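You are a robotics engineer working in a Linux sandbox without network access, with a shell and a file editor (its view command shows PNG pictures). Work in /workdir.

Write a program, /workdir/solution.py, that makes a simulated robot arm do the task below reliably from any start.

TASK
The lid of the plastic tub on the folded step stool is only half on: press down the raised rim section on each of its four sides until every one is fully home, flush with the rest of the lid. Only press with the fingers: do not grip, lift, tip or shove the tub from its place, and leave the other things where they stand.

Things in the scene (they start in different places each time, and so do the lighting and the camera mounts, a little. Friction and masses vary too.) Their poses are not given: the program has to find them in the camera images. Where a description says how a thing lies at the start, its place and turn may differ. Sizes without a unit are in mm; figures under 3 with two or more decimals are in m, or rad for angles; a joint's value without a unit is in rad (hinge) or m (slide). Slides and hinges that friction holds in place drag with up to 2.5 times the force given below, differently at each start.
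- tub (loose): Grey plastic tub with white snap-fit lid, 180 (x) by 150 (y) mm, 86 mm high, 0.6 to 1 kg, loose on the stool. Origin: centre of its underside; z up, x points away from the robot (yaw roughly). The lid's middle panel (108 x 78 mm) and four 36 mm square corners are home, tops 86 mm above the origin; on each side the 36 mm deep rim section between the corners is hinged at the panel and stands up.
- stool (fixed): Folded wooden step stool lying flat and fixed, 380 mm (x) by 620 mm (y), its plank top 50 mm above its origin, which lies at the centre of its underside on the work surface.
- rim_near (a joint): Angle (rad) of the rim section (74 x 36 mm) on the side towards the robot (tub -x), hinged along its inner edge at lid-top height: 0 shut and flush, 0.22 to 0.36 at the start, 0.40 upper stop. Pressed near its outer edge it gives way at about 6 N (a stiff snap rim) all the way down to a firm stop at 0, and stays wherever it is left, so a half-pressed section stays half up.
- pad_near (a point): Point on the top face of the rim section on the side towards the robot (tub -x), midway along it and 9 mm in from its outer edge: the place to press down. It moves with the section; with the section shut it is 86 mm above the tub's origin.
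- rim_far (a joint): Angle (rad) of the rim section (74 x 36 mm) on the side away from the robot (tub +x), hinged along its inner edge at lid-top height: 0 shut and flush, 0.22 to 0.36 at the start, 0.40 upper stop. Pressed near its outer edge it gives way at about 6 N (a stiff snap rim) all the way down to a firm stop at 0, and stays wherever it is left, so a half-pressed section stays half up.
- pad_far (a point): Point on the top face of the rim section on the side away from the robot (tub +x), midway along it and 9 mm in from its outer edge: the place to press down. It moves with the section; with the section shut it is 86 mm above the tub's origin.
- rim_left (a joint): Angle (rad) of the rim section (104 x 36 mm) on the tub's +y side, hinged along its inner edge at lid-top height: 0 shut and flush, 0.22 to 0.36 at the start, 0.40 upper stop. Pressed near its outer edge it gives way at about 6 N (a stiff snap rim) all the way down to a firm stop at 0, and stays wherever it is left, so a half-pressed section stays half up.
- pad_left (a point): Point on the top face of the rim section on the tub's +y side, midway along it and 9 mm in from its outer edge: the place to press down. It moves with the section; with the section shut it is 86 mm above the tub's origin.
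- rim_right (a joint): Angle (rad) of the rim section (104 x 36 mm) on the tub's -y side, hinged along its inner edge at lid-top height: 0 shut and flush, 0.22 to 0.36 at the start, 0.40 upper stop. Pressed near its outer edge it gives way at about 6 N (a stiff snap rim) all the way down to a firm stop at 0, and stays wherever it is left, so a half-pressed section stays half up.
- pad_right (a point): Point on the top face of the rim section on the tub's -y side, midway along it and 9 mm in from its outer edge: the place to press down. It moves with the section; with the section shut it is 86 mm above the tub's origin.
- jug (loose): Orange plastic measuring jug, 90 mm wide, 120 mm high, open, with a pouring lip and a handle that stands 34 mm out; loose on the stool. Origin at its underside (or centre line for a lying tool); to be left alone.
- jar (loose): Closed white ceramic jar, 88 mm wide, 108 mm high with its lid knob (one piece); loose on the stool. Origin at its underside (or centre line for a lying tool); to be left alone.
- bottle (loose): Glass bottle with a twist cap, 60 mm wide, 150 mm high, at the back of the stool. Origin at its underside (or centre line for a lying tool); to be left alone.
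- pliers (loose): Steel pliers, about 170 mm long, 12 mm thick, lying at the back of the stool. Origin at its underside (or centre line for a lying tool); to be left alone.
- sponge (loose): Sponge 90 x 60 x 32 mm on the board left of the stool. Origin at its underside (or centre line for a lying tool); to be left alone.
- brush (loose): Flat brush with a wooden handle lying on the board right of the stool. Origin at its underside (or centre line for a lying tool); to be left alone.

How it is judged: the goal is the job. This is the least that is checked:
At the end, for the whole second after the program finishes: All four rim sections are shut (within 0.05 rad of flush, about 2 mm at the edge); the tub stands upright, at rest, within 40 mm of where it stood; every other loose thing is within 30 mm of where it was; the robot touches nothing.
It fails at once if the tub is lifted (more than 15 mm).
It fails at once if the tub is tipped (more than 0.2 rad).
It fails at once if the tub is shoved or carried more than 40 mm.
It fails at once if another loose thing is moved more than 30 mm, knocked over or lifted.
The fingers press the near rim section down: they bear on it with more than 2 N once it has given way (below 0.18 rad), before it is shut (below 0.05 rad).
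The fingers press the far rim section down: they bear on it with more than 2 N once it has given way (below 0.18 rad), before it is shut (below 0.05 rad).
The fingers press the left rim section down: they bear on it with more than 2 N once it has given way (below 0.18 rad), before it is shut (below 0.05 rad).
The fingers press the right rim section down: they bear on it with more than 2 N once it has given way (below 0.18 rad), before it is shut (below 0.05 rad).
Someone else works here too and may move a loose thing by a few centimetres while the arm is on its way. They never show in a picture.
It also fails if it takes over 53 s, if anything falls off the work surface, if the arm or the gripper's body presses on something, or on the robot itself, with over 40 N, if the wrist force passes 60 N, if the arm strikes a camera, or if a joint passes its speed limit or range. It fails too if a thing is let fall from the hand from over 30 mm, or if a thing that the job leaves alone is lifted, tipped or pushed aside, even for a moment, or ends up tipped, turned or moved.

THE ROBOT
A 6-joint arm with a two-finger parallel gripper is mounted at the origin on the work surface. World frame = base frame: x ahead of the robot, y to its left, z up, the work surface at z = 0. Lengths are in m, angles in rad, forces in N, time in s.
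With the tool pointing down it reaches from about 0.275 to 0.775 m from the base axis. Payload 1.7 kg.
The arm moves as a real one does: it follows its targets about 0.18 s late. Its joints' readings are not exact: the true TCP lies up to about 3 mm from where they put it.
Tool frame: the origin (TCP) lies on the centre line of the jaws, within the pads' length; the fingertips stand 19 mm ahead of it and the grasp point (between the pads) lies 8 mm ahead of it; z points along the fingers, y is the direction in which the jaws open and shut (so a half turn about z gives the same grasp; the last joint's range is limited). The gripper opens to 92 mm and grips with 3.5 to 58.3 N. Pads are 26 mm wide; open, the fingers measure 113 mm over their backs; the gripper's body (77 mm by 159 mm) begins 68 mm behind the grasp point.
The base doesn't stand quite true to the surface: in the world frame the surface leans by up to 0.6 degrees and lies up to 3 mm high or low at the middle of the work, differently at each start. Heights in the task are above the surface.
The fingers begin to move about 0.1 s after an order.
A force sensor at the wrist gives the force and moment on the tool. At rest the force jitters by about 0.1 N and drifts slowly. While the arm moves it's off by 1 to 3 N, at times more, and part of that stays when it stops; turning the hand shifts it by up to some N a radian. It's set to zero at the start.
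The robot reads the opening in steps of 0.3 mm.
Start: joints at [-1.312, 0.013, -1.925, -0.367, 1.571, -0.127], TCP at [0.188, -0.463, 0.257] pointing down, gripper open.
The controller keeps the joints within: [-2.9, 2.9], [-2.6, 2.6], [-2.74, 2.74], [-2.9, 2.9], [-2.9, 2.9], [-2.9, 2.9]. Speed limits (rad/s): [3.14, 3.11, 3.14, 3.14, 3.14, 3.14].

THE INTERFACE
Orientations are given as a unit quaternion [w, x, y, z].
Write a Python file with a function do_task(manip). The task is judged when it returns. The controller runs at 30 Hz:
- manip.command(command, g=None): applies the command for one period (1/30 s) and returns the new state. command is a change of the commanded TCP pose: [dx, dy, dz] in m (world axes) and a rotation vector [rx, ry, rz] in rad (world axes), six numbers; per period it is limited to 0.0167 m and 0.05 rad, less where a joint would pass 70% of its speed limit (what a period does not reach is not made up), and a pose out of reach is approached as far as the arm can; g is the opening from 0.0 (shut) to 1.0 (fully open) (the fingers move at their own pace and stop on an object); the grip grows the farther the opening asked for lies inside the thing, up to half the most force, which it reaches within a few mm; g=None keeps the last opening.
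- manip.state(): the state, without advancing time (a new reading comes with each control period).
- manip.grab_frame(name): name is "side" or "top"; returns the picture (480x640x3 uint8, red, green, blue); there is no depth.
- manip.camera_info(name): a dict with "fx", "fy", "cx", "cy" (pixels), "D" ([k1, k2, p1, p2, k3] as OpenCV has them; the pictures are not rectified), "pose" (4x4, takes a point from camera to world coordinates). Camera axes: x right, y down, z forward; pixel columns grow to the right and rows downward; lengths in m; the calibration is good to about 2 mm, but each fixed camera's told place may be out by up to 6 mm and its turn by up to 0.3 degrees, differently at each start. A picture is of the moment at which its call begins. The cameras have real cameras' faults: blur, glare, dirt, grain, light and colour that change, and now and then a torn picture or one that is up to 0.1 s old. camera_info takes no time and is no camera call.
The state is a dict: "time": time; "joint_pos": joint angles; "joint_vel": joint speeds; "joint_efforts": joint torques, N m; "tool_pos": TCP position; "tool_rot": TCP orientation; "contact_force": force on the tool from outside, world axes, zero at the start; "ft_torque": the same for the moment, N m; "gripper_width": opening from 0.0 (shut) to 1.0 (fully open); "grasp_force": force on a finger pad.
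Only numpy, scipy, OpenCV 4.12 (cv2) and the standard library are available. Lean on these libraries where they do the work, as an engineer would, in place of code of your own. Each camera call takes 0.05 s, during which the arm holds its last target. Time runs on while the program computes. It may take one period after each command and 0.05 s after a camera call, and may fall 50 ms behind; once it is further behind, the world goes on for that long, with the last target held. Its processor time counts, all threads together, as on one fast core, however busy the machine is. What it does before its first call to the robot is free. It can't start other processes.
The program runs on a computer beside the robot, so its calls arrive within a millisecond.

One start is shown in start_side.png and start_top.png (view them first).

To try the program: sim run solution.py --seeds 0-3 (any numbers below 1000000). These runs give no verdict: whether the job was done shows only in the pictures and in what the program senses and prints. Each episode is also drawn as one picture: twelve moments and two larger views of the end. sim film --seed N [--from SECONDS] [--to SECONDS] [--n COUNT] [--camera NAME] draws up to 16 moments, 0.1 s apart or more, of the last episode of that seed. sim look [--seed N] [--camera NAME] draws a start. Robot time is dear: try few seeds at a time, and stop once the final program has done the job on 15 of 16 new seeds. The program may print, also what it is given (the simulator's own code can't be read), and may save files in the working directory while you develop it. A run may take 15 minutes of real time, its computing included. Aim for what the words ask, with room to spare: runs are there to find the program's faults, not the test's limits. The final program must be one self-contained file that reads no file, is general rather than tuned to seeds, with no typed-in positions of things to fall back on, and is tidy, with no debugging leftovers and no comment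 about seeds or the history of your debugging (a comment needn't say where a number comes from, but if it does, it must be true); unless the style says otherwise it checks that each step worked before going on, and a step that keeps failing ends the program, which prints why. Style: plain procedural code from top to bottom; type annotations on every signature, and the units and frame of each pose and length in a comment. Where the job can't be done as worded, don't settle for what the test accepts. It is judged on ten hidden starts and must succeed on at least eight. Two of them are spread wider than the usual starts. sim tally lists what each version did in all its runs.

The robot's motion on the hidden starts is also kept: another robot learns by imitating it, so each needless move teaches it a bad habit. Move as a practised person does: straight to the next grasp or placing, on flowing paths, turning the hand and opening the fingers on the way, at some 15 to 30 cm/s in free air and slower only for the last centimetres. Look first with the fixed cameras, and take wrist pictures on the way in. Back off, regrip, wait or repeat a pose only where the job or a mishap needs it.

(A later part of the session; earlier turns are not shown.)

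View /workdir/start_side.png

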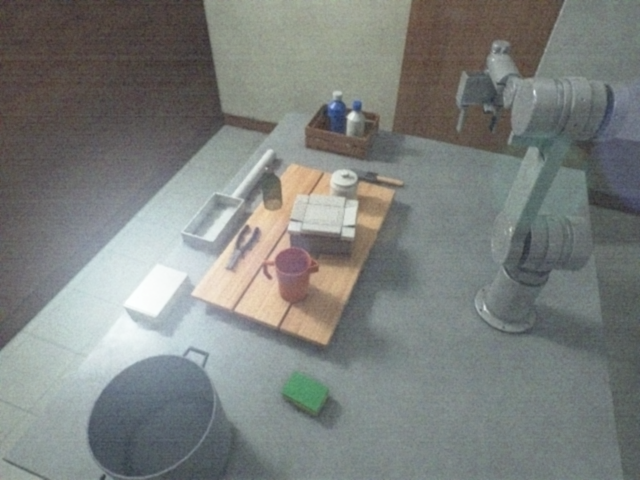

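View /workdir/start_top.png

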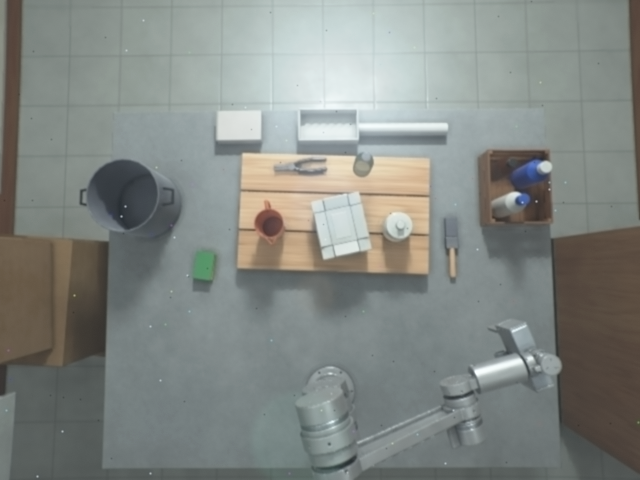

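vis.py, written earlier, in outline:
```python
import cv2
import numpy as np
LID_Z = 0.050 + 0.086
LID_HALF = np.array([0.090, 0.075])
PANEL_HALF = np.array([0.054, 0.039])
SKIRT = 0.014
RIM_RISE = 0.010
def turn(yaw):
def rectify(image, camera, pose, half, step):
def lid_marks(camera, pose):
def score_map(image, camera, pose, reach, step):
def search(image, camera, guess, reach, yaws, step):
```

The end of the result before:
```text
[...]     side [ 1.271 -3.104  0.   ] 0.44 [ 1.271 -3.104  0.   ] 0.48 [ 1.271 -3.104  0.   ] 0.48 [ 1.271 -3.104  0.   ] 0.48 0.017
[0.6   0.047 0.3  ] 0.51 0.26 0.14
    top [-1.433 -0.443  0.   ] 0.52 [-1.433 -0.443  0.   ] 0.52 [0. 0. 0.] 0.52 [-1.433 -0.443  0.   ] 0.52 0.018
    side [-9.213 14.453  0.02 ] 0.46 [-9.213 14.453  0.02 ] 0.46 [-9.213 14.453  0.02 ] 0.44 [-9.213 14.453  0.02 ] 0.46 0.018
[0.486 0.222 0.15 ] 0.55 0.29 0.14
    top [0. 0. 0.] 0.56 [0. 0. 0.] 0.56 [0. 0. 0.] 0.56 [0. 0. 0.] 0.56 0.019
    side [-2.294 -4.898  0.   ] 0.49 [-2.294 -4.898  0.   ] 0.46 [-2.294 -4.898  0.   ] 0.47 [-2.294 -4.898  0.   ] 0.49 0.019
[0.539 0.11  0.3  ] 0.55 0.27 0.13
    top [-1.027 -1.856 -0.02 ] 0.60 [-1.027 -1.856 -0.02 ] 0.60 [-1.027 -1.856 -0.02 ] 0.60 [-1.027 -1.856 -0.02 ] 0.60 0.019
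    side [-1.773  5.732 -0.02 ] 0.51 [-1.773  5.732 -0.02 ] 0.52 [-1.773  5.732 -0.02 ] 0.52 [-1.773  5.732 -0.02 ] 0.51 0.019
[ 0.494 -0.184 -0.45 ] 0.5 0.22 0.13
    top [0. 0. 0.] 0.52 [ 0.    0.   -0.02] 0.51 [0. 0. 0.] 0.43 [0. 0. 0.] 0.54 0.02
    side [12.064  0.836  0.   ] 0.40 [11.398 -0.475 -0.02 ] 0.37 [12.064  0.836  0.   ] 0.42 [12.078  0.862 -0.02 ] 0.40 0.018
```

```bash
cd /workdir; (cat vis.py; cat <<'E'
import pickle,time
from scipy.spatial.transform import Rotation as R
def do_task(m):
    cams={c:m.camera_info(c) for c in('top','side')}
    fr=[];log=[]
    def grab(c):
        s=m.state();f=m.grab_frame(c);fr.append((c,s,f));return prep(f)
    p,s=search(grab('top'),cams['top'],np.array([.52,0,0]),(.33,.45),np.arange(-.9,.91,.075),.003)
    def loc(c,p):
        im=grab(c)
        q,s=search(im,cams[c],p,.06,np.arange(-.3,.31,.075),.003)
        return search(im,cams[c],q,.006,np.arange(-.04,.041,.02),.0015)
    a,_=loc('top',p);b,_=loc('side',p);p=.6*a+.4*b;bias=p-b
    st=m.state();cur=st['tool_pos'].copy();q=st['tool_rot'];r0=R.from_quat(q,scalar_first=True)
    rv=(R.from_euler('z',p[2])*R.from_euler('x',np.pi)*r0.inv()).as_rotvec()
    def step(t,r=np.zeros(3),tag=0):
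        nonlocal cur
        s=m.command(np.r_[t-cur,r],0.0);cur=t.copy();log.append((tag,cur.copy(),s));return s
    def pad(k):
        return p[:2]+turn(p[2])@(np.array(k)*(LID_HALF-.011))
    def mv(pts,T,rv=np.zeros(3),look=0):
        n=int(T*30);l=0
        for i in range(1,n+1):
            u=i/n;u=u*u*(3-2*u);P=np.array(pts)
            while len(P)>1:P=P[:-1]*(1-u)+P[1:]*u
            step(P[0],rv*(u-l));l=u
            if look and i%8==0:grab('side');grab('top')
    Z=LID_Z+.019
    for j,k in enumerate([(0,-1),(1,0),(0,1),(-1,0)]):
        t=np.r_[pad(k),Z+.022]
        if j==0:
            mv([cur,np.r_[t[:2],.27],np.r_[t[:2],.25],t+[0,0,.015]],3,rv,1)
            for _ in range(10):step(cur)
            b2,s=loc('side',b);print('moved',b2-b,s,loc('top',a)[0]-a);p=b2+bias
            mv([cur,np.r_[pad(k),Z+.022]],.5)
        else: mv([cur,cur+[0,0,.04],t+[0,0,.02],t],1.1)
        for _ in range(10):s=step(cur)
        f0=s['contact_force'][2]
        while cur[2]>Z-.025:
            s=step(cur-[0,0,.015/30],tag=j+1)
            if s['contact_force'][2]-f0>24:break
        for _ in range(12):s=step(cur,tag=j+1)
        grab('side');grab('top')
    mv([cur,cur+[0,0,.08]],.8)
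    pickle.dump((cams,fr,log,p),open('d/e_%d.pkl'%time.time_ns(),'wb'))
E
) > exp.py; sim run exp.py --seeds 0-2; ls pics
```

```text
seed 0: ran (21.34 s, 0.09 s of it while the program computed)
  peaks (forces smoothed over 0.04 s; joint_speed as a share of its limit): {'wrist_N': 35.77, 'joint_speed': 0.35}
  printed:
    moved [0.00000000e+00 0.00000000e+00 5.55111512e-17] 0.5323659181594849 [1.77394222e-03 1.16324074e-03 5.55111512e-17]
seed 1: ran (22.48 s, 0.07 s of it while the program computed)
  peaks (forces smoothed over 0.04 s; joint_speed as a share of its limit): {'wrist_N': 33.13, 'joint_speed': 0.27}
  printed:
    moved [0.00000000e+00 0.00000000e+00 5.55111512e-17] 0.354604035615921 [-4.71849841e-04  1.42385313e-03  5.55111512e-17]
seed 2: ran (22.19 s, 0.07 s of it while the program computed)
  peaks (forces smoothed over 0.04 s; joint_speed as a share of its limit): {'wrist_N': 35.03, 'joint_speed': 0.38}
  printed:
    moved [0.00000000e+00 0.00000000e+00 5.55111512e-17] 0.5012527108192444 [ 0.00109137 -0.00181904  0.02      ]
seed 0 drawn, picture: /workdir/pics/film_15_0.png
seed 1 drawn, picture: /workdir/pics/film_15_1.png
seed 2 drawn, picture: /workdir/pics/film_15_2.png
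3 run
film_15_0.png
film_15_1.png
film_15_2.png
```

```bash
cd /workdir; cat > a.py <<'E'
import pickle,glob,numpy as np,cv2
from v3 import proj
np.set_printoptions(precision=1,suppress=True,linewidth=200)
fs=sorted(glob.glob('d/e_*.pkl'))
cv=np.full((1200,1600,3),255,'uint8');ims=[]
for i,f in enumerate(fs):
    cams,fr,log,p=pickle.load(open(f,'rb'))
    for j in range(1,5):
        L=[l for l in log if l[0]==j]
        for F in range(0,40,5):cv2.line(cv,((j-1)*400,i*400+380-F*10),(j*400-10,i*400+380-F*10),(220,220,220))
        for z in range(-10,25,5):cv2.line(cv,((j-1)*400+(24-z)*11,i*400),((j-1)*400+(24-z)*11,i*400+390),(220,220,220) if z else (0,0,0))
        for _,c,s in L:
            for z,col in((c[2],(255,0,0)),(s['tool_pos'][2],(0,0,255))):
                cv2.circle(cv,(int((j-1)*400+(24-(z-.155)*1000)*11),int(i*400+380-s['contact_force'][2]*10)),2,col,-1)
        if i==0 and j<3:
            for _,c,s in L[::2]:print(round(s['time'],2),round((c[2]-.155)*1e3,1),(s['tool_pos']-[c[0],c[1],.155])*1e3,s['contact_force'],s['ft_torque']*100)
    row=[]
    for c,s,im in fr[-8::2]:
        u,v=proj(s['tool_pos'],cams[c])[0].astype(int)
        row.append(cv2.resize(im[v-70:v+50,u-55:u+55,::-1],None,fx=4,fy=4,interpolation=cv2.INTER_CUBIC))
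    ims.append(np.hstack(row))
cv2.imwrite('d/f.png',cv);cv2.imwrite('d/h.png',np.vstack(ims))
E
sed -n 1,5p view.py > v3.py; python3 a.py
```

View /workdir/d/f.png

View /workdir/d/h.png

View /workdir/pics/film_15_1.png

```text
5.64 21.5 [ 0.2 -0.2 22.8] [-6.3 -1.9 -0. ] [-5.9 21.4  4.2]
5.71 20.5 [ 0.2 -0.2 22.8] [-6.2 -2.1  0.2] [-5.9 21.2  5. ]
5.78 19.5 [ 0.2 -0.2 22.4] [-6.2 -2.2  0.3] [-5.8 21.7  4.3]
5.84 18.5 [ 0.2 -0.3 21.6] [-6.1 -2.1 -0.1] [-5.9 20.4  4.6]
5.91 17.5 [ 0.1 -0.2 20.5] [-6.1 -2.1  0.1] [-5.8 20.8  4.5]
5.97 16.5 [ 0.  -0.2 19.4] [-6.1 -2.2  0.3] [-6.4 20.7  4.4]
6.04 15.5 [ 0.  -0.2 18.4] [-6.  -1.9  0.2] [-5.2 21.2  3.9]
6.11 14.5 [ 0.  -0.3 17.5] [-6.2 -1.8  0.1] [-5.3 21.7  4.1]
6.17 13.5 [ 0.  -0.3 16.5] [-6.5 -2.   0.4] [-5.6 20.5  5.5]
6.24 12.5 [ 0.  -0.2 15.5] [-6.6 -2.   0.1] [-6.  21.   4.3]
6.31 11.5 [ 0.  -0.2 14.5] [-6.7 -2.2 -0.1] [-5.2 20.4  4.3]
6.38 10.5 [ 0.  -0.2 13.5] [-6.1 -1.9 -0.1] [-5.8 20.7  4.3]
6.44 9.5 [ 0.  -0.2 12.5] [-6.5 -1.9 -0.2] [-6.  20.8  4.6]
6.51 8.5 [ 0.3 -0.3 11.9] [-11.6  -3.3   7.4] [-36.  117.3   1.2]
6.58 7.5 [ 0.9 -0.3 11.8] [-11.8  -3.3   9.9] [-39.  127.5   1.2]
6.64 6.5 [ 1.3 -0.3 11.5] [-11.5  -4.   10.6] [-54.2 131.1   2.2]
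6.71 5.5 [ 1.4 -0.4 10.7] [-11.1  -4.9  10.9] [-75.  128.    3.7]
6.78 4.5 [ 1.5 -0.6  9.8] [-11.1  -6.1  10.5] [-95.8 119.8   3.5]
6.84 3.5 [ 1.5 -0.7  8.8] [-10.3  -6.8  10.7] [-108.6  108.6    4.4]
6.91 2.5 [ 1.6 -0.7  7.9] [-10.4  -6.8  10.7] [-117.1  100.8    5.2]
6.97 1.5 [ 1.7 -0.8  7. ] [-9.6 -7.3 10.5] [-122.5   92.8    6. ]
7.04 0.5 [ 1.7 -0.8  6. ] [-9.3 -7.6 10.2] [-124.8   86.2    7.1]
7.11 -0.5 [ 1.8 -0.8  5. ] [-9.2 -7.3 10.1] [-126.7   82.3    8.1]
7.17 -1.5 [ 1.8 -0.8  4. ] [-9.1 -7.4 10.1] [-127.5   79.1    8.5]
7.24 -2.5 [ 1.8 -0.8  3. ] [-8.8 -7.4  9.7] [-126.3   81.2    8.2]
7.31 -3.5 [ 2.  -0.8  2.2] [-14.6  -7.6  18.7] [-110.4  199.6   11.7]
7.38 -4.5 [ 2.6 -0.7  2.2] [-15.2  -4.4  20.7] [-48.6 216.3  13.5]
7.44 -5.5 [ 3.2 -0.6  2.2] [-17.1  -4.   24.6] [-45.5 245.   18.1]
7.51 -5.5 [ 3.8 -0.6  2.1] [-18.4  -4.1  28.6] [-40.9 273.6  21.9]
7.58 -5.5 [ 4.3 -0.6  2.1] [-18.8  -4.   30.8] [-37.5 288.6  24.6]
7.64 -5.5 [ 4.6 -0.6  2. ] [-19.3  -4.1  31.7] [-36.7 293.8  25.8]
7.71 -5.5 [ 4.7 -0.6  2. ] [-19.5  -3.9  32.1] [-34.9 297.2  26.5]
7.78 -5.5 [ 4.8 -0.6  2. ] [-19.4  -4.   32.2] [-35.3 298.2  26. ]
7.84 -5.5 [ 4.8 -0.6  2. ] [-19.4  -4.   32.3] [-36.  298.2  26.5]
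9.41 21.5 [-0.4 -0.4 22.7] [-6.4 -1.9  0.3] [-6.3 20.6  5.1]
9.47 20.5 [-0.2 -0.4 22.6] [-6.3 -2.   0.2] [-6.3 20.8  4.3]
9.54 19.5 [-0.  -0.3 22.4] [-6.2 -1.9 -0.3] [-6.1 20.7  5. ]
9.61 18.5 [ 0.3 -0.2 21.9] [-5.9 -2.1  0.5] [-6.1 21.2  3.8]
9.68 17.5 [ 0.7 -0.2 21.4] [-6.1 -2.3  0.3] [-6.1 21.1  4.8]
9.74 16.5 [ 1.1 -0.1 20.8] [-6.3 -2.1  0.1] [-6.6 20.   5.3]
9.81 15.5 [ 1.2 -0.1 20. ] [-6.3 -2.1  0.1] [-6.  21.   4.9]
9.88 14.5 [ 0.9 -0.2 18.6] [-6.5 -1.8  0.2] [-6.7 20.6  4.5]
9.94 13.5 [ 0.5 -0.2 17.1] [-6.5 -1.6 -0.2] [-5.9 21.2  4.7]
10.01 12.5 [ 0.3 -0.2 15.9] [-6.6 -1.6 -0.4] [-6.6 21.   4.7]
10.07 11.5 [ 0.2 -0.2 14.8] [-6.4 -1.6  0. ] [-6.4 21.7  4.2]
10.14 10.5 [ 0.2 -0.2 13.7] [-6.2 -1.5 -0.3] [-5.2 20.1  3.5]
10.21 9.5 [ 0.2 -0.2 12.8] [-7.2 -1.8  2.6] [-6.8 30.2  5. ]
10.28 8.5 [ 0.5 -0.2 12.3] [-10.6  -2.6   5.3] [-13.8  97.3   4.5]
10.34 7.5 [ 0.6 -0.2 11.6] [-9.6 -3.   5.4] [-22.3  82.4   3.9]
10.41 6.5 [ 0.7 -0.2 10.9] [-9.3 -3.1  5.9] [-33.9  69.5   4.3]
10.47 5.5 [ 0.9 -0.2 10. ] [-8.2 -3.8  6.1] [-44.1  59.    3.6]
10.54 4.5 [ 1.  -0.2  9.2] [-7.6 -4.5  6.2] [-55.1  48.3   3.2]
10.61 3.5 [ 1.2 -0.2  8.4] [-7.4 -5.2  6.1] [-64.9  39.1   2.8]
10.68 2.5 [ 1.3 -0.2  7.5] [-6.8 -5.5  6.8] [-74.5  30.2   2.9]
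10.74 1.5 [ 1.4 -0.2  6.7] [-6.5 -6.1  6.6] [-83.7  22.4   2.3]
10.81 0.5 [ 1.5 -0.2  5.7] [-6.6 -6.2  6.4] [-84.2  16.7   1.8]
10.88 -0.5 [ 1.6 -0.2  4.8] [-6.2 -6.2  6.4] [-86.7  11.7   3. ]
10.94 -1.5 [ 1.6 -0.2  3.9] [-5.8 -6.4  6.3] [-90.4   9.    2.5]
11.01 -2.5 [ 1.7 -0.3  3. ] [-7.8 -6.3  9.2] [-87.9  55.8   7.6]
11.07 -3.5 [ 2.  -0.2  2.6] [-14.5  -4.4  16.7] [-52.4 196.4   8.9]
11.14 -4.5 [ 2.4 -0.1  2.6] [-15.9  -3.6  19.5] [-32.  218.   10.1]
11.21 -5.5 [2.9 0.  2.6] [-16.6  -3.   22. ] [-27.6 238.2  10.5]
11.28 -6.5 [3.4 0.1 2.5] [-17.8  -3.2  25.7] [-26.3 260.5  11.3]
11.34 -6.5 [4.  0.1 2.5] [-18.6  -3.2  28.4] [-24.9 280.7  12.7]
11.41 -6.5 [4.4 0.2 2.5] [-18.9  -3.6  30. ] [-25.6 291.3  12.5]
11.47 -6.5 [4.7 0.2 2.5] [-19.2  -3.3  30.6] [-25.8 296.5  11.9]
11.54 -6.5 [4.8 0.2 2.4] [-19.3  -3.3  31. ] [-25.6 298.6  11.6]
11.61 -6.5 [4.8 0.2 2.5] [-19.5  -3.3  31.3] [-25.9 298.5  11.7]
11.68 -6.5 [4.8 0.2 2.4] [-19.5  -3.4  31.4] [-26.7 299.7  11.8]
```

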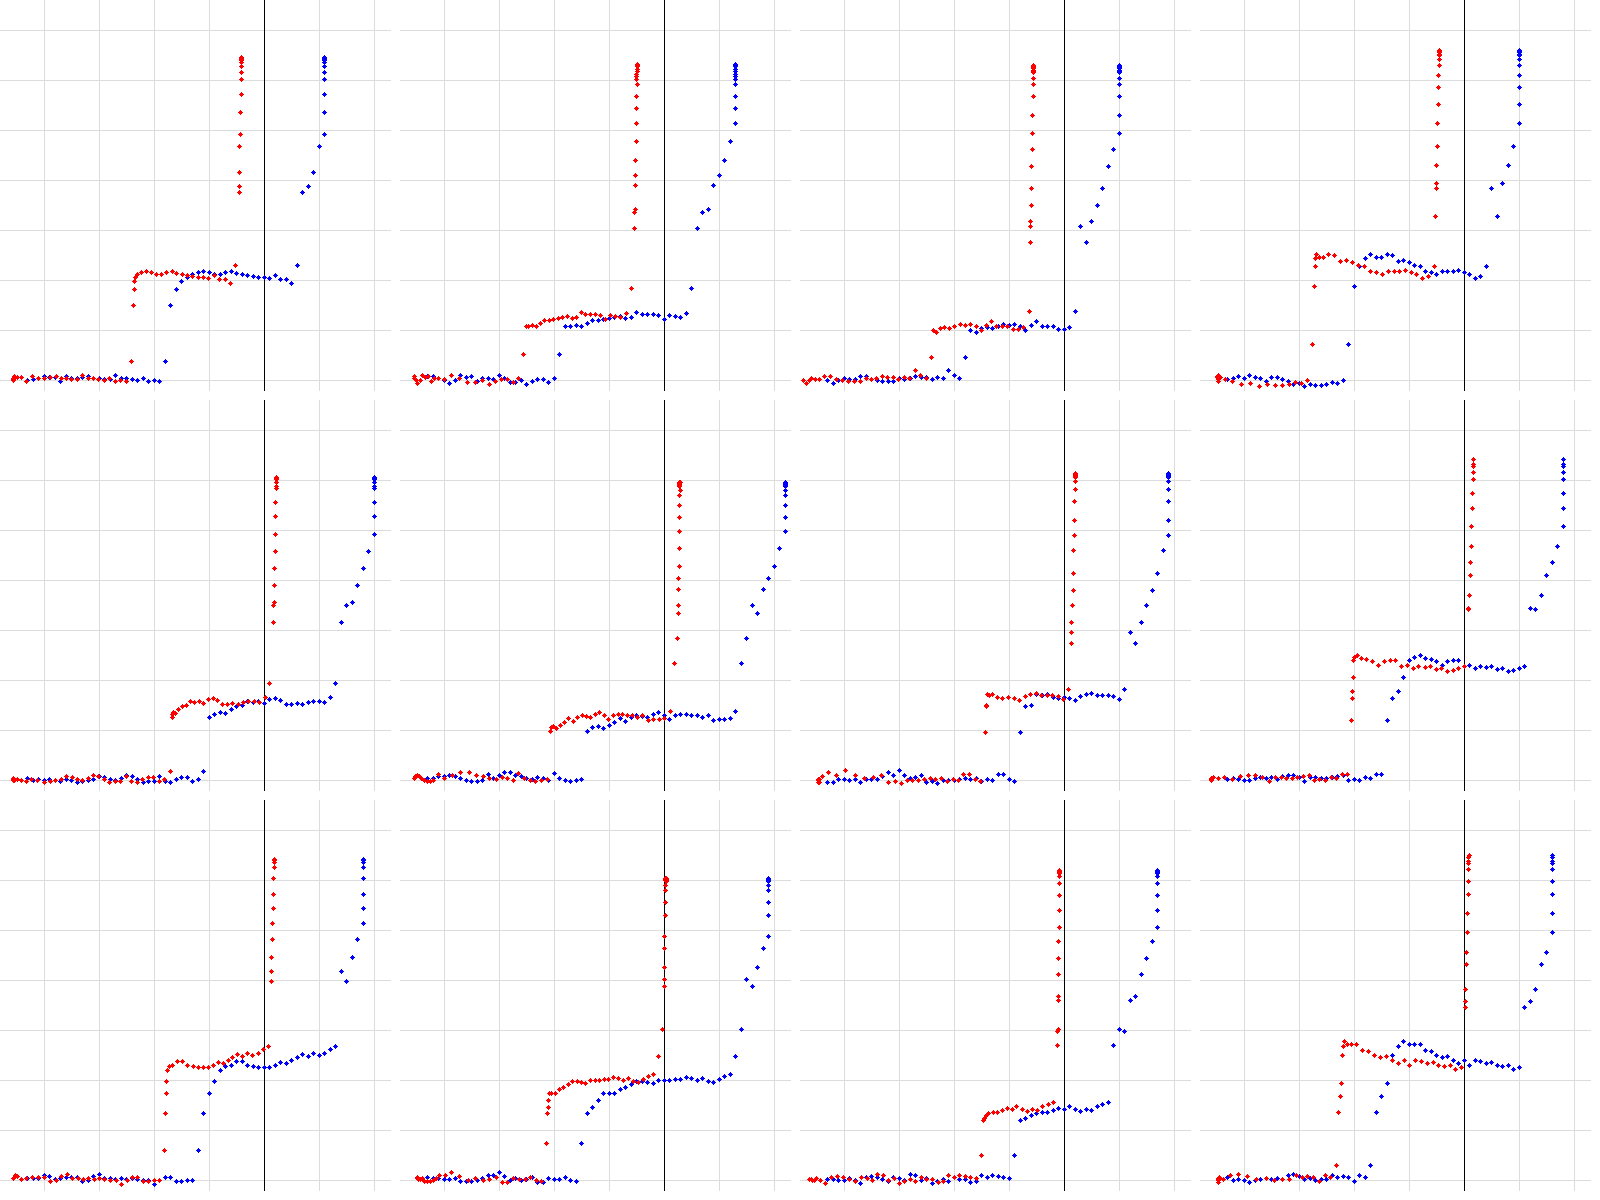

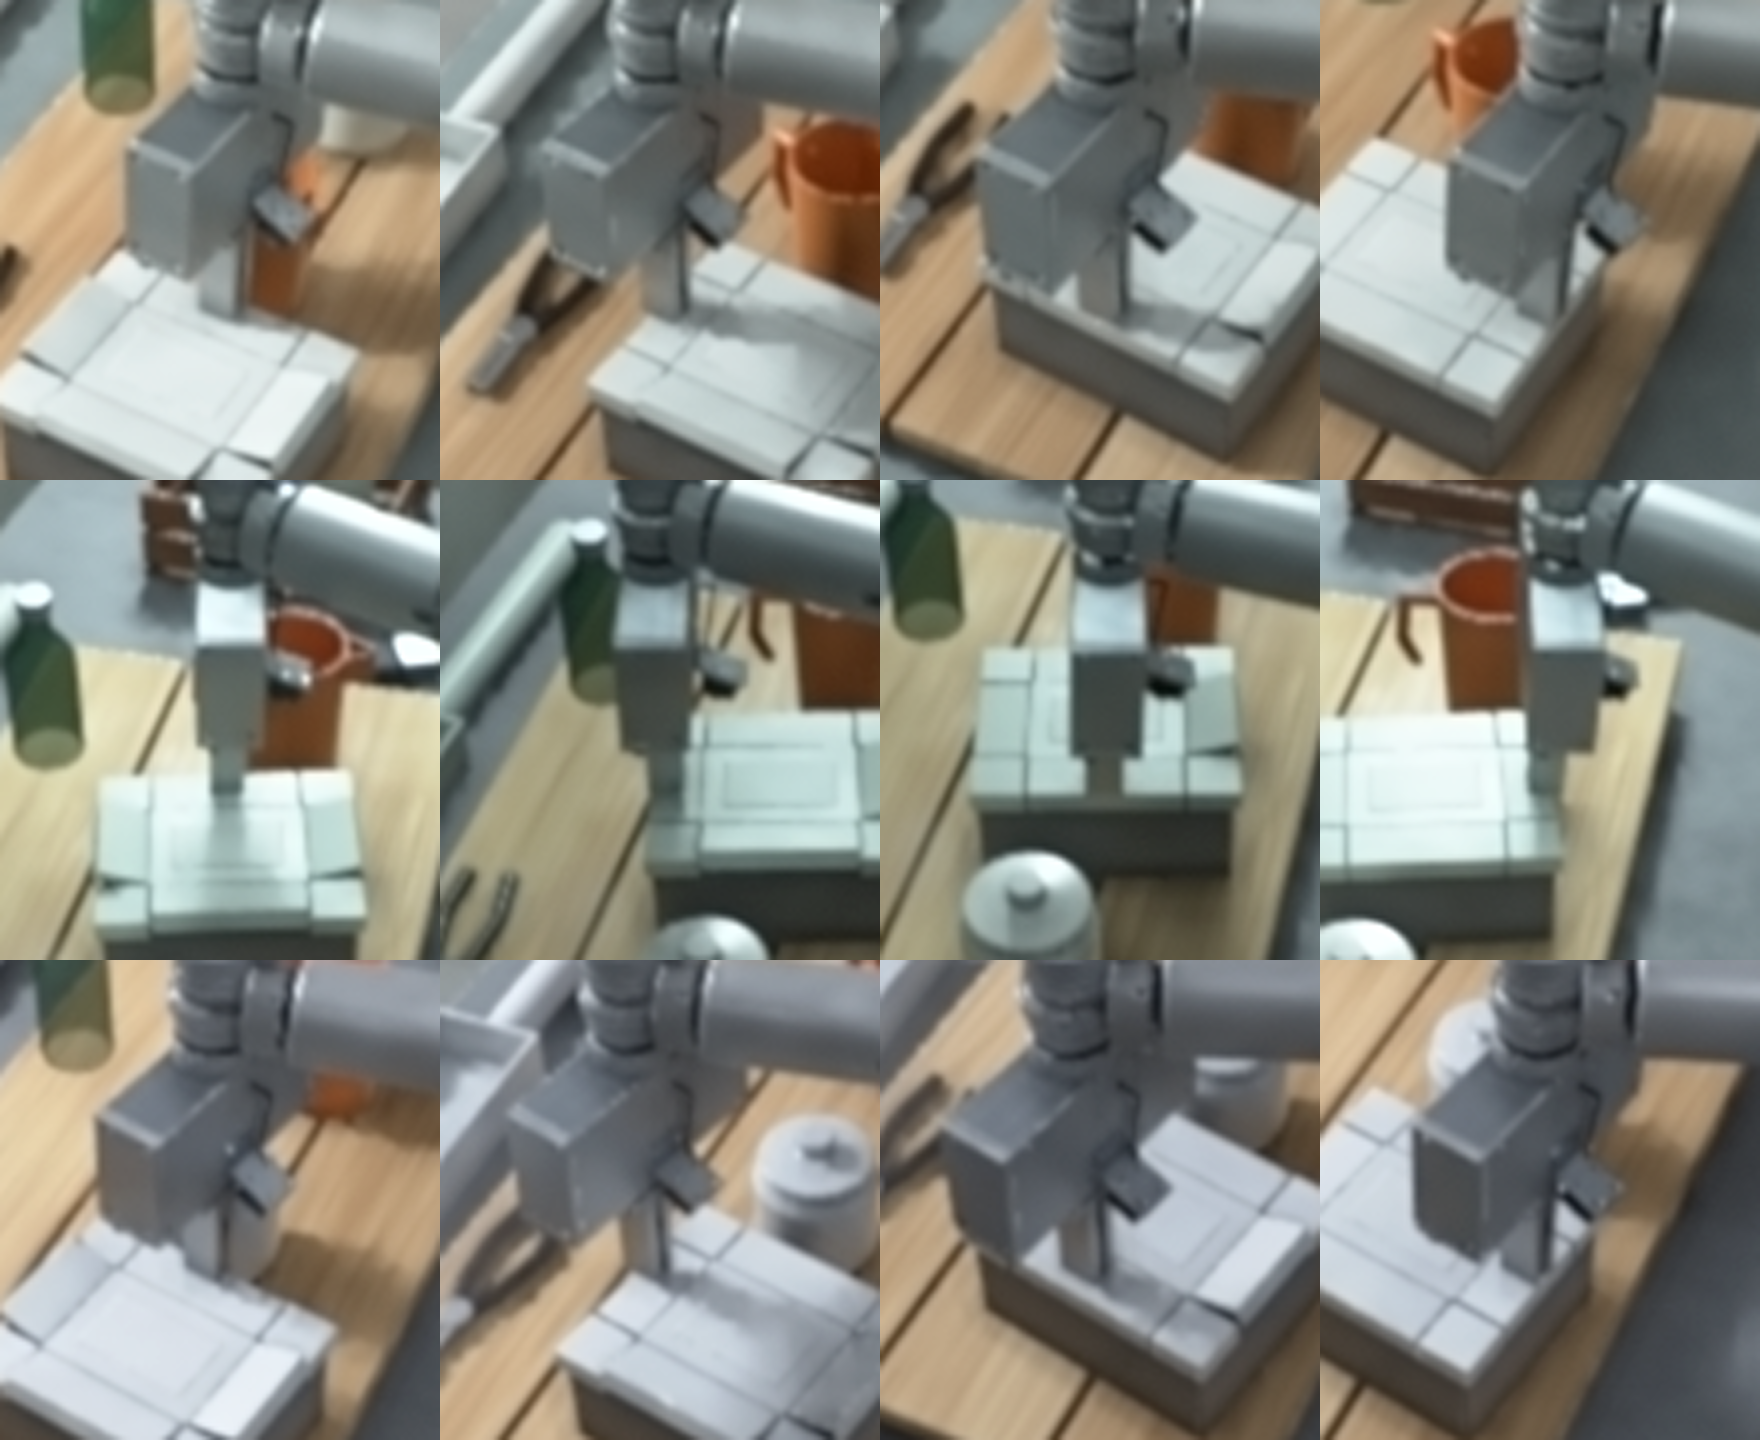

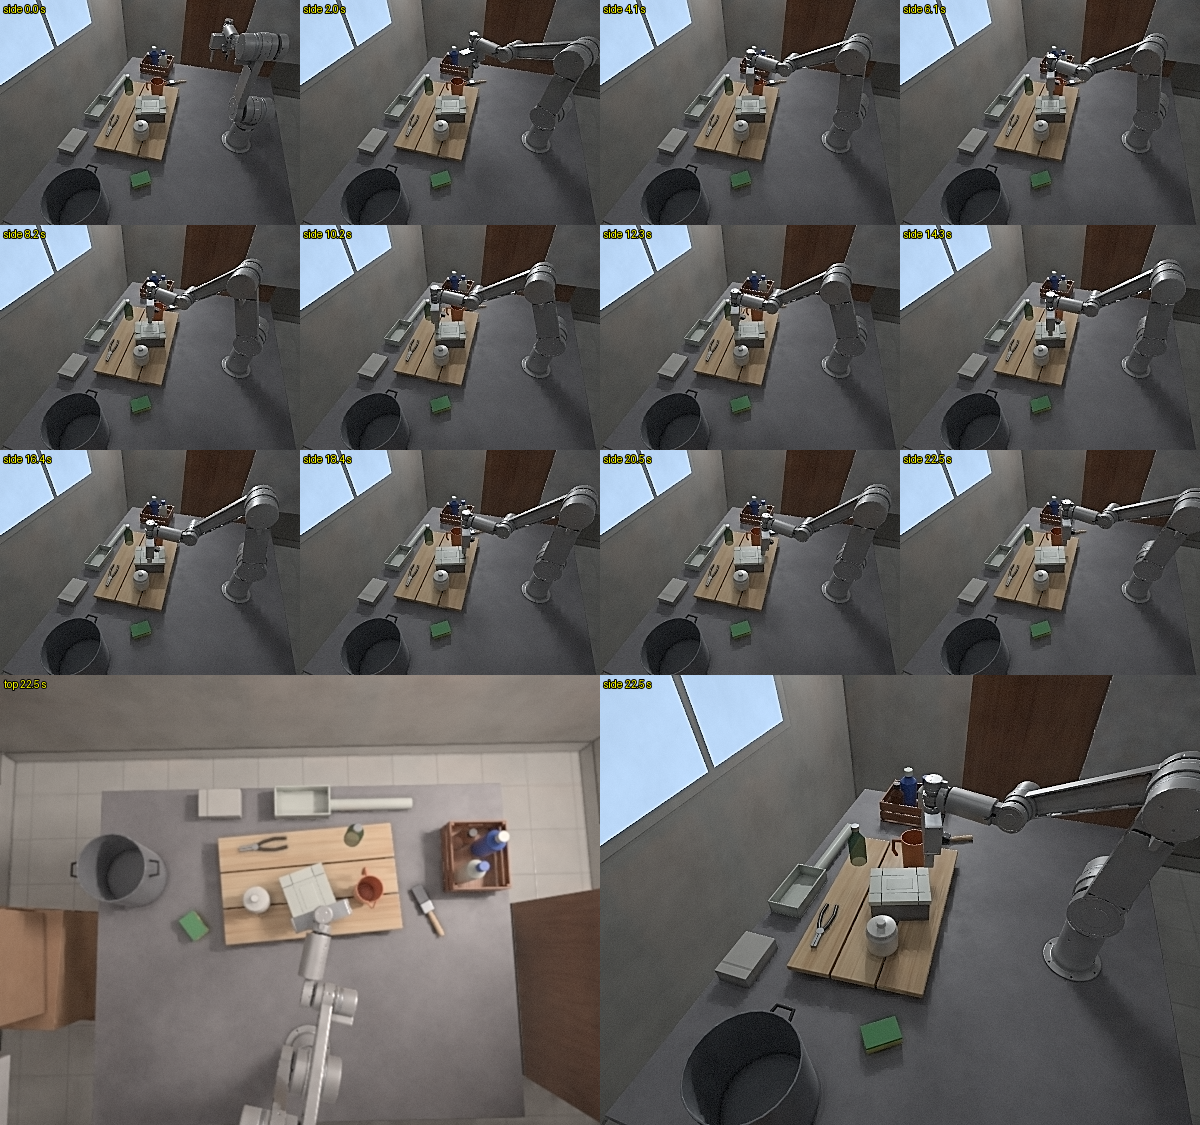

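```bash
cd /workdir; cat > t2.py <<'E'
from vis import *
import pickle,glob,time
from scipy.spatial.transform import Rotation as R
np.set_printoptions(precision=2,suppress=True,linewidth=200)
for f in sorted(glob.glob('d/e_*.pkl')):
    cams,fr,log,p=pickle.load(open(f,'rb'));print(p)
    for i,(c,st,im) in enumerate(fr[1:]):
        im=prep(im)
        q,s=search(im,cams[c],p,.06,np.arange(-.3,.31,.075),.003)
        q,s=search(im,cams[c],q,.006,np.arange(-.04,.041,.02),.0015)
        print(f"{st['time']:5.1f} {st['tool_pos']} {c} {(q-p)*[1000,1000,1]} {s:.2f}".ljust(62),end='\n' if i%2 else '')
    r0=R.from_quat(log[110][2]['tool_rot'],scalar_first=True)
    print([ (R.from_quat([l for l in log if l[0]==j][-1][2]['tool_rot'],scalar_first=True)*r0.inv()).as_rotvec()*1000 for j in (1,2,3,4)])
E
python3 t2.py
```

```text
[ 0.5   0.13 -0.2 ]
  0.1 [ 0.19 -0.46  0.26] top [3.24 0.88 0.  ] 0.52             0.2 [ 0.19 -0.46  0.26] side [-4.41  0.88  0.  ] 0.54       
  0.5 [ 0.19 -0.46  0.26] side [-4.41  0.88  0.  ] 0.54         0.6 [ 0.2  -0.45  0.26] top [3.24 0.88 0.  ] 0.52           
  0.9 [ 0.23 -0.4   0.26] side [-4.41  0.88  0.  ] 0.51         0.9 [ 0.23 -0.38  0.26] top [3.24 0.88 0.  ] 0.52           
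  1.2 [ 0.28 -0.3   0.26] side [-4.41  0.88  0.  ] 0.55         1.3 [ 0.29 -0.28  0.26] top [3.24 0.88 0.  ] 0.52           
  1.6 [ 0.34 -0.19  0.26] side [-4.41  0.88  0.  ] 0.55         1.7 [ 0.35 -0.17  0.26] top [3.24 0.88 0.  ] 0.52           
  2.0 [ 0.4  -0.09  0.26] side [-4.41  0.88  0.  ] 0.55         2.0 [ 0.41 -0.07  0.26] top [3.24 0.88 0.  ] 0.52           
  2.3 [ 0.44 -0.01  0.25] side [-4.41  0.88  0.  ] 0.53         2.4 [ 0.44 -0.    0.25] top [3.24 0.88 0.  ] 0.46           
  2.7 [0.46 0.03 0.25] side [-4.41  0.88  0.  ] 0.55            2.8 [0.47 0.04 0.24] top [4.71 0.59 0.  ] 0.37              
  3.1 [0.48 0.05 0.23] side [-4.41  0.88  0.  ] 0.54            3.1 [0.48 0.06 0.23] top [ 3.26  0.88 -0.02] 0.36           
  3.4 [0.48 0.06 0.22] side [-4.41  0.88  0.  ] 0.54            3.5 [0.48 0.06 0.22] top [3.24 0.88 0.  ] 0.33              
  3.8 [0.49 0.07 0.21] side [-4.41  0.88  0.  ] 0.55            3.9 [0.48 0.07 0.2 ] top [4.71 0.59 0.  ] 0.33              
  4.2 [0.48 0.07 0.2 ] side [-4.41  0.88  0.  ] 0.54            4.2 [0.48 0.07 0.19] top [4.71 0.59 0.  ] 0.35              
  4.7 [0.48 0.07 0.19] side [-4.41  0.88  0.  ] 0.54            4.7 [0.48 0.07 0.19] top [4.71 0.59 0.  ] 0.35              
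  7.8 [0.49 0.07 0.16] side [-1.15  1.73  0.02] 0.47            7.9 [0.49 0.07 0.16] top [6.47 1.77 0.02] 0.37              
 11.7 [0.58 0.11 0.16] side [0.59 2.94 0.02] 0.45              11.7 [0.58 0.11 0.16] top [8.21 2.98 0.02] 0.27              
 15.4 [0.51 0.19 0.16] side [0.91 4.41 0.02] 0.31              15.5 [0.51 0.19 0.16] top [8.24 2.94 0.  ] 0.39              
 19.1 [0.42 0.15 0.16] side [3.53 2.35 0.02] 0.37              19.2 [0.42 0.15 0.16] top [12.68  2.06  0.02] 0.39           
[array([ -1.68, -18.27,   0.7 ]), array([  1.94, -19.19,   0.07]), array([  4.89, -16.93,   0.86]), array([  3.68, -18.01,  -0.02])]
[ 0.52 -0.01  0.32]
  0.1 [ 0.19 -0.46  0.26] top [-1.42  4.27  0.  ] 0.57          0.2 [ 0.19 -0.46  0.26] side [ 1.42 -4.27  0.  ] 0.33       
  0.5 [ 0.19 -0.46  0.26] side [ 1.42 -4.27  0.  ] 0.35         0.5 [ 0.2  -0.45  0.26] top [-1.42  4.27  0.  ] 0.56        
  0.8 [ 0.23 -0.42  0.26] side [ 1.42 -4.27  0.  ] 0.35         0.9 [ 0.24 -0.4   0.26] top [-1.42  4.27  0.  ] 0.56        
  1.2 [ 0.3  -0.34  0.26] side [ 1.42 -4.27  0.  ] 0.35         1.3 [ 0.31 -0.33  0.26] top [-1.42  4.27  0.  ] 0.56        
  1.6 [ 0.37 -0.26  0.26] side [ 1.42 -4.27  0.  ] 0.35         1.6 [ 0.38 -0.25  0.26] top [-1.42  4.27  0.  ] 0.57        
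  1.9 [ 0.44 -0.19  0.26] side [ 1.42 -4.27  0.  ] 0.35         2.0 [ 0.45 -0.18  0.26] top [-1.42  4.27  0.  ] 0.56        
  2.3 [ 0.48 -0.13  0.25] side [ 1.42 -4.27  0.  ] 0.35         2.4 [ 0.49 -0.12  0.25] top [-1.42  4.27  0.  ] 0.50        
  2.7 [ 0.52 -0.1   0.24] side [ 1.44 -4.26 -0.02] 0.36         2.7 [ 0.52 -0.09  0.24] top [-1.42  4.27  0.  ] 0.38        
  3.0 [ 0.53 -0.08  0.23] side [ 1.42 -4.27  0.  ] 0.35         3.1 [ 0.53 -0.08  0.23] top [-1.42  4.27  0.  ] 0.34        
  3.4 [ 0.54 -0.07  0.22] side [ 1.42 -4.27  0.  ] 0.36         3.5 [ 0.54 -0.07  0.22] top [-1.42  4.27  0.  ] 0.31        
  3.8 [ 0.54 -0.07  0.21] side [ 1.42 -4.27  0.  ] 0.35         3.8 [ 0.54 -0.07  0.2 ] top [-1.42  4.27  0.  ] 0.31        
  4.2 [ 0.54 -0.07  0.2 ] side [ 1.42 -4.27  0.  ] 0.35         4.2 [ 0.54 -0.07  0.2 ] top [-1.42  4.27  0.  ] 0.33        
  4.7 [ 0.54 -0.07  0.19] side [ 1.89 -5.7   0.  ] 0.35         4.7 [ 0.54 -0.07  0.19] top [-1.42  4.27  0.  ] 0.34        
  8.1 [ 0.55 -0.07  0.15] side [ 4.29 -3.32  0.02] 0.39         8.2 [ 0.55 -0.07  0.15] top [1.9  3.79 0.02] 0.36           
 12.2 [0.6  0.01 0.15] side [ 6.14  0.45 -0.02] 0.36           12.3 [0.6  0.01 0.15] top [3.34 9.01 0.  ] 0.33              
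 16.3 [0.51 0.05 0.15] side [ 3.35 -0.47 -0.02] 0.34           16.3 [0.51 0.05 0.15] top [0.96 6.64 0.  ] 0.45              
 20.3 [ 0.45 -0.04  0.15] side [ 9.49 -0.02  0.04] 0.36        20.3 [ 0.45 -0.04  0.15] top [5.76 5.68 0.06] 0.41           
[array([ -4.97, -20.37,   0.07]), array([ -2.02, -21.15,   0.77]), array([  0.79, -20.98,   0.35]), array([ -6.02, -20.61,   0.51])]
[ 0.52  0.2  -0.27]
  0.1 [ 0.19 -0.46  0.26] top [ 0.66 -3.29  0.  ] 0.58          0.2 [ 0.19 -0.46  0.26] side [0.79 2.9  0.  ] 0.53          
  0.5 [ 0.19 -0.46  0.26] side [0.79 2.9  0.  ] 0.53            0.5 [ 0.2  -0.45  0.26] top [ 0.66 -3.29  0.  ] 0.58        
  0.9 [ 0.23 -0.39  0.26] side [0.79 2.9  0.  ] 0.53            0.9 [ 0.24 -0.37  0.26] top [ 0.66 -3.29  0.  ] 0.58        
  1.2 [ 0.29 -0.28  0.26] side [0.79 2.9  0.  ] 0.53            1.3 [ 0.3  -0.26  0.26] top [ 0.66 -3.29  0.  ] 0.58        
  1.6 [ 0.35 -0.16  0.26] side [0.79 2.9  0.02] 0.53            1.6 [ 0.36 -0.14  0.26] top [ 0.66 -3.29  0.  ] 0.58        
  2.0 [ 0.4  -0.05  0.26] side [0.79 2.9  0.  ] 0.53            2.0 [ 0.41 -0.03  0.26] top [ 0.66 -3.29  0.  ] 0.58        
  2.3 [0.45 0.03 0.25] side [0.79 2.9  0.  ] 0.53               2.4 [0.45 0.04 0.25] top [ 0.66 -3.29  0.  ] 0.54           
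  2.7 [0.47 0.09 0.25] side [0.79 2.9  0.  ] 0.53               2.7 [0.48 0.09 0.24] top [ 0.66 -3.29  0.  ] 0.48           
  3.1 [0.49 0.11 0.23] side [0.79 2.9  0.  ] 0.53               3.1 [0.49 0.12 0.23] top [-0.39 -1.45  0.  ] 0.38           
  3.4 [0.49 0.12 0.22] side [0.79 2.9  0.02] 0.53               3.5 [0.49 0.12 0.22] top [-0.79 -2.9   0.  ] 0.37           
  3.8 [0.49 0.13 0.21] side [0.79 2.9  0.  ] 0.53               3.8 [0.49 0.13 0.2 ] top [ 1.03 -1.8   0.02] 0.36           
  4.2 [0.49 0.13 0.2 ] side [0.79 2.9  0.02] 0.53               4.2 [0.49 0.13 0.19] top [ 0.67 -3.26  0.02] 0.39           
  4.7 [0.49 0.13 0.19] side [0.79 2.9  0.02] 0.50               4.7 [0.49 0.13 0.19] top [ 0.67 -3.26  0.02] 0.38           
  8.1 [0.5  0.13 0.15] side [3.74 3.86 0.04] 0.45               8.1 [0.5  0.13 0.15] top [ 2.95 -0.57  0.04] 0.43           
 12.1 [0.59 0.17 0.15] side [4.47 5.   0.04] 0.43              12.1 [0.59 0.17 0.15] top [3.26 0.67 0.02] 0.33              
 16.1 [0.53 0.25 0.16] side [5.25 7.9  0.04] 0.30              16.1 [0.53 0.25 0.16] top [3.68 2.11 0.02] 0.44              
 20.0 [0.44 0.21 0.15] side [6.23 6.02 0.04] 0.35              20.0 [0.44 0.21 0.15] top [ 7.67 -0.59  0.04] 0.38           
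[array([ -0.16, -19.57,   0.3 ]), array([  3.27, -19.47,   0.08]), array([  6.77, -18.22,   1.14]), array([  6.19, -17.62,   0.11])]
```

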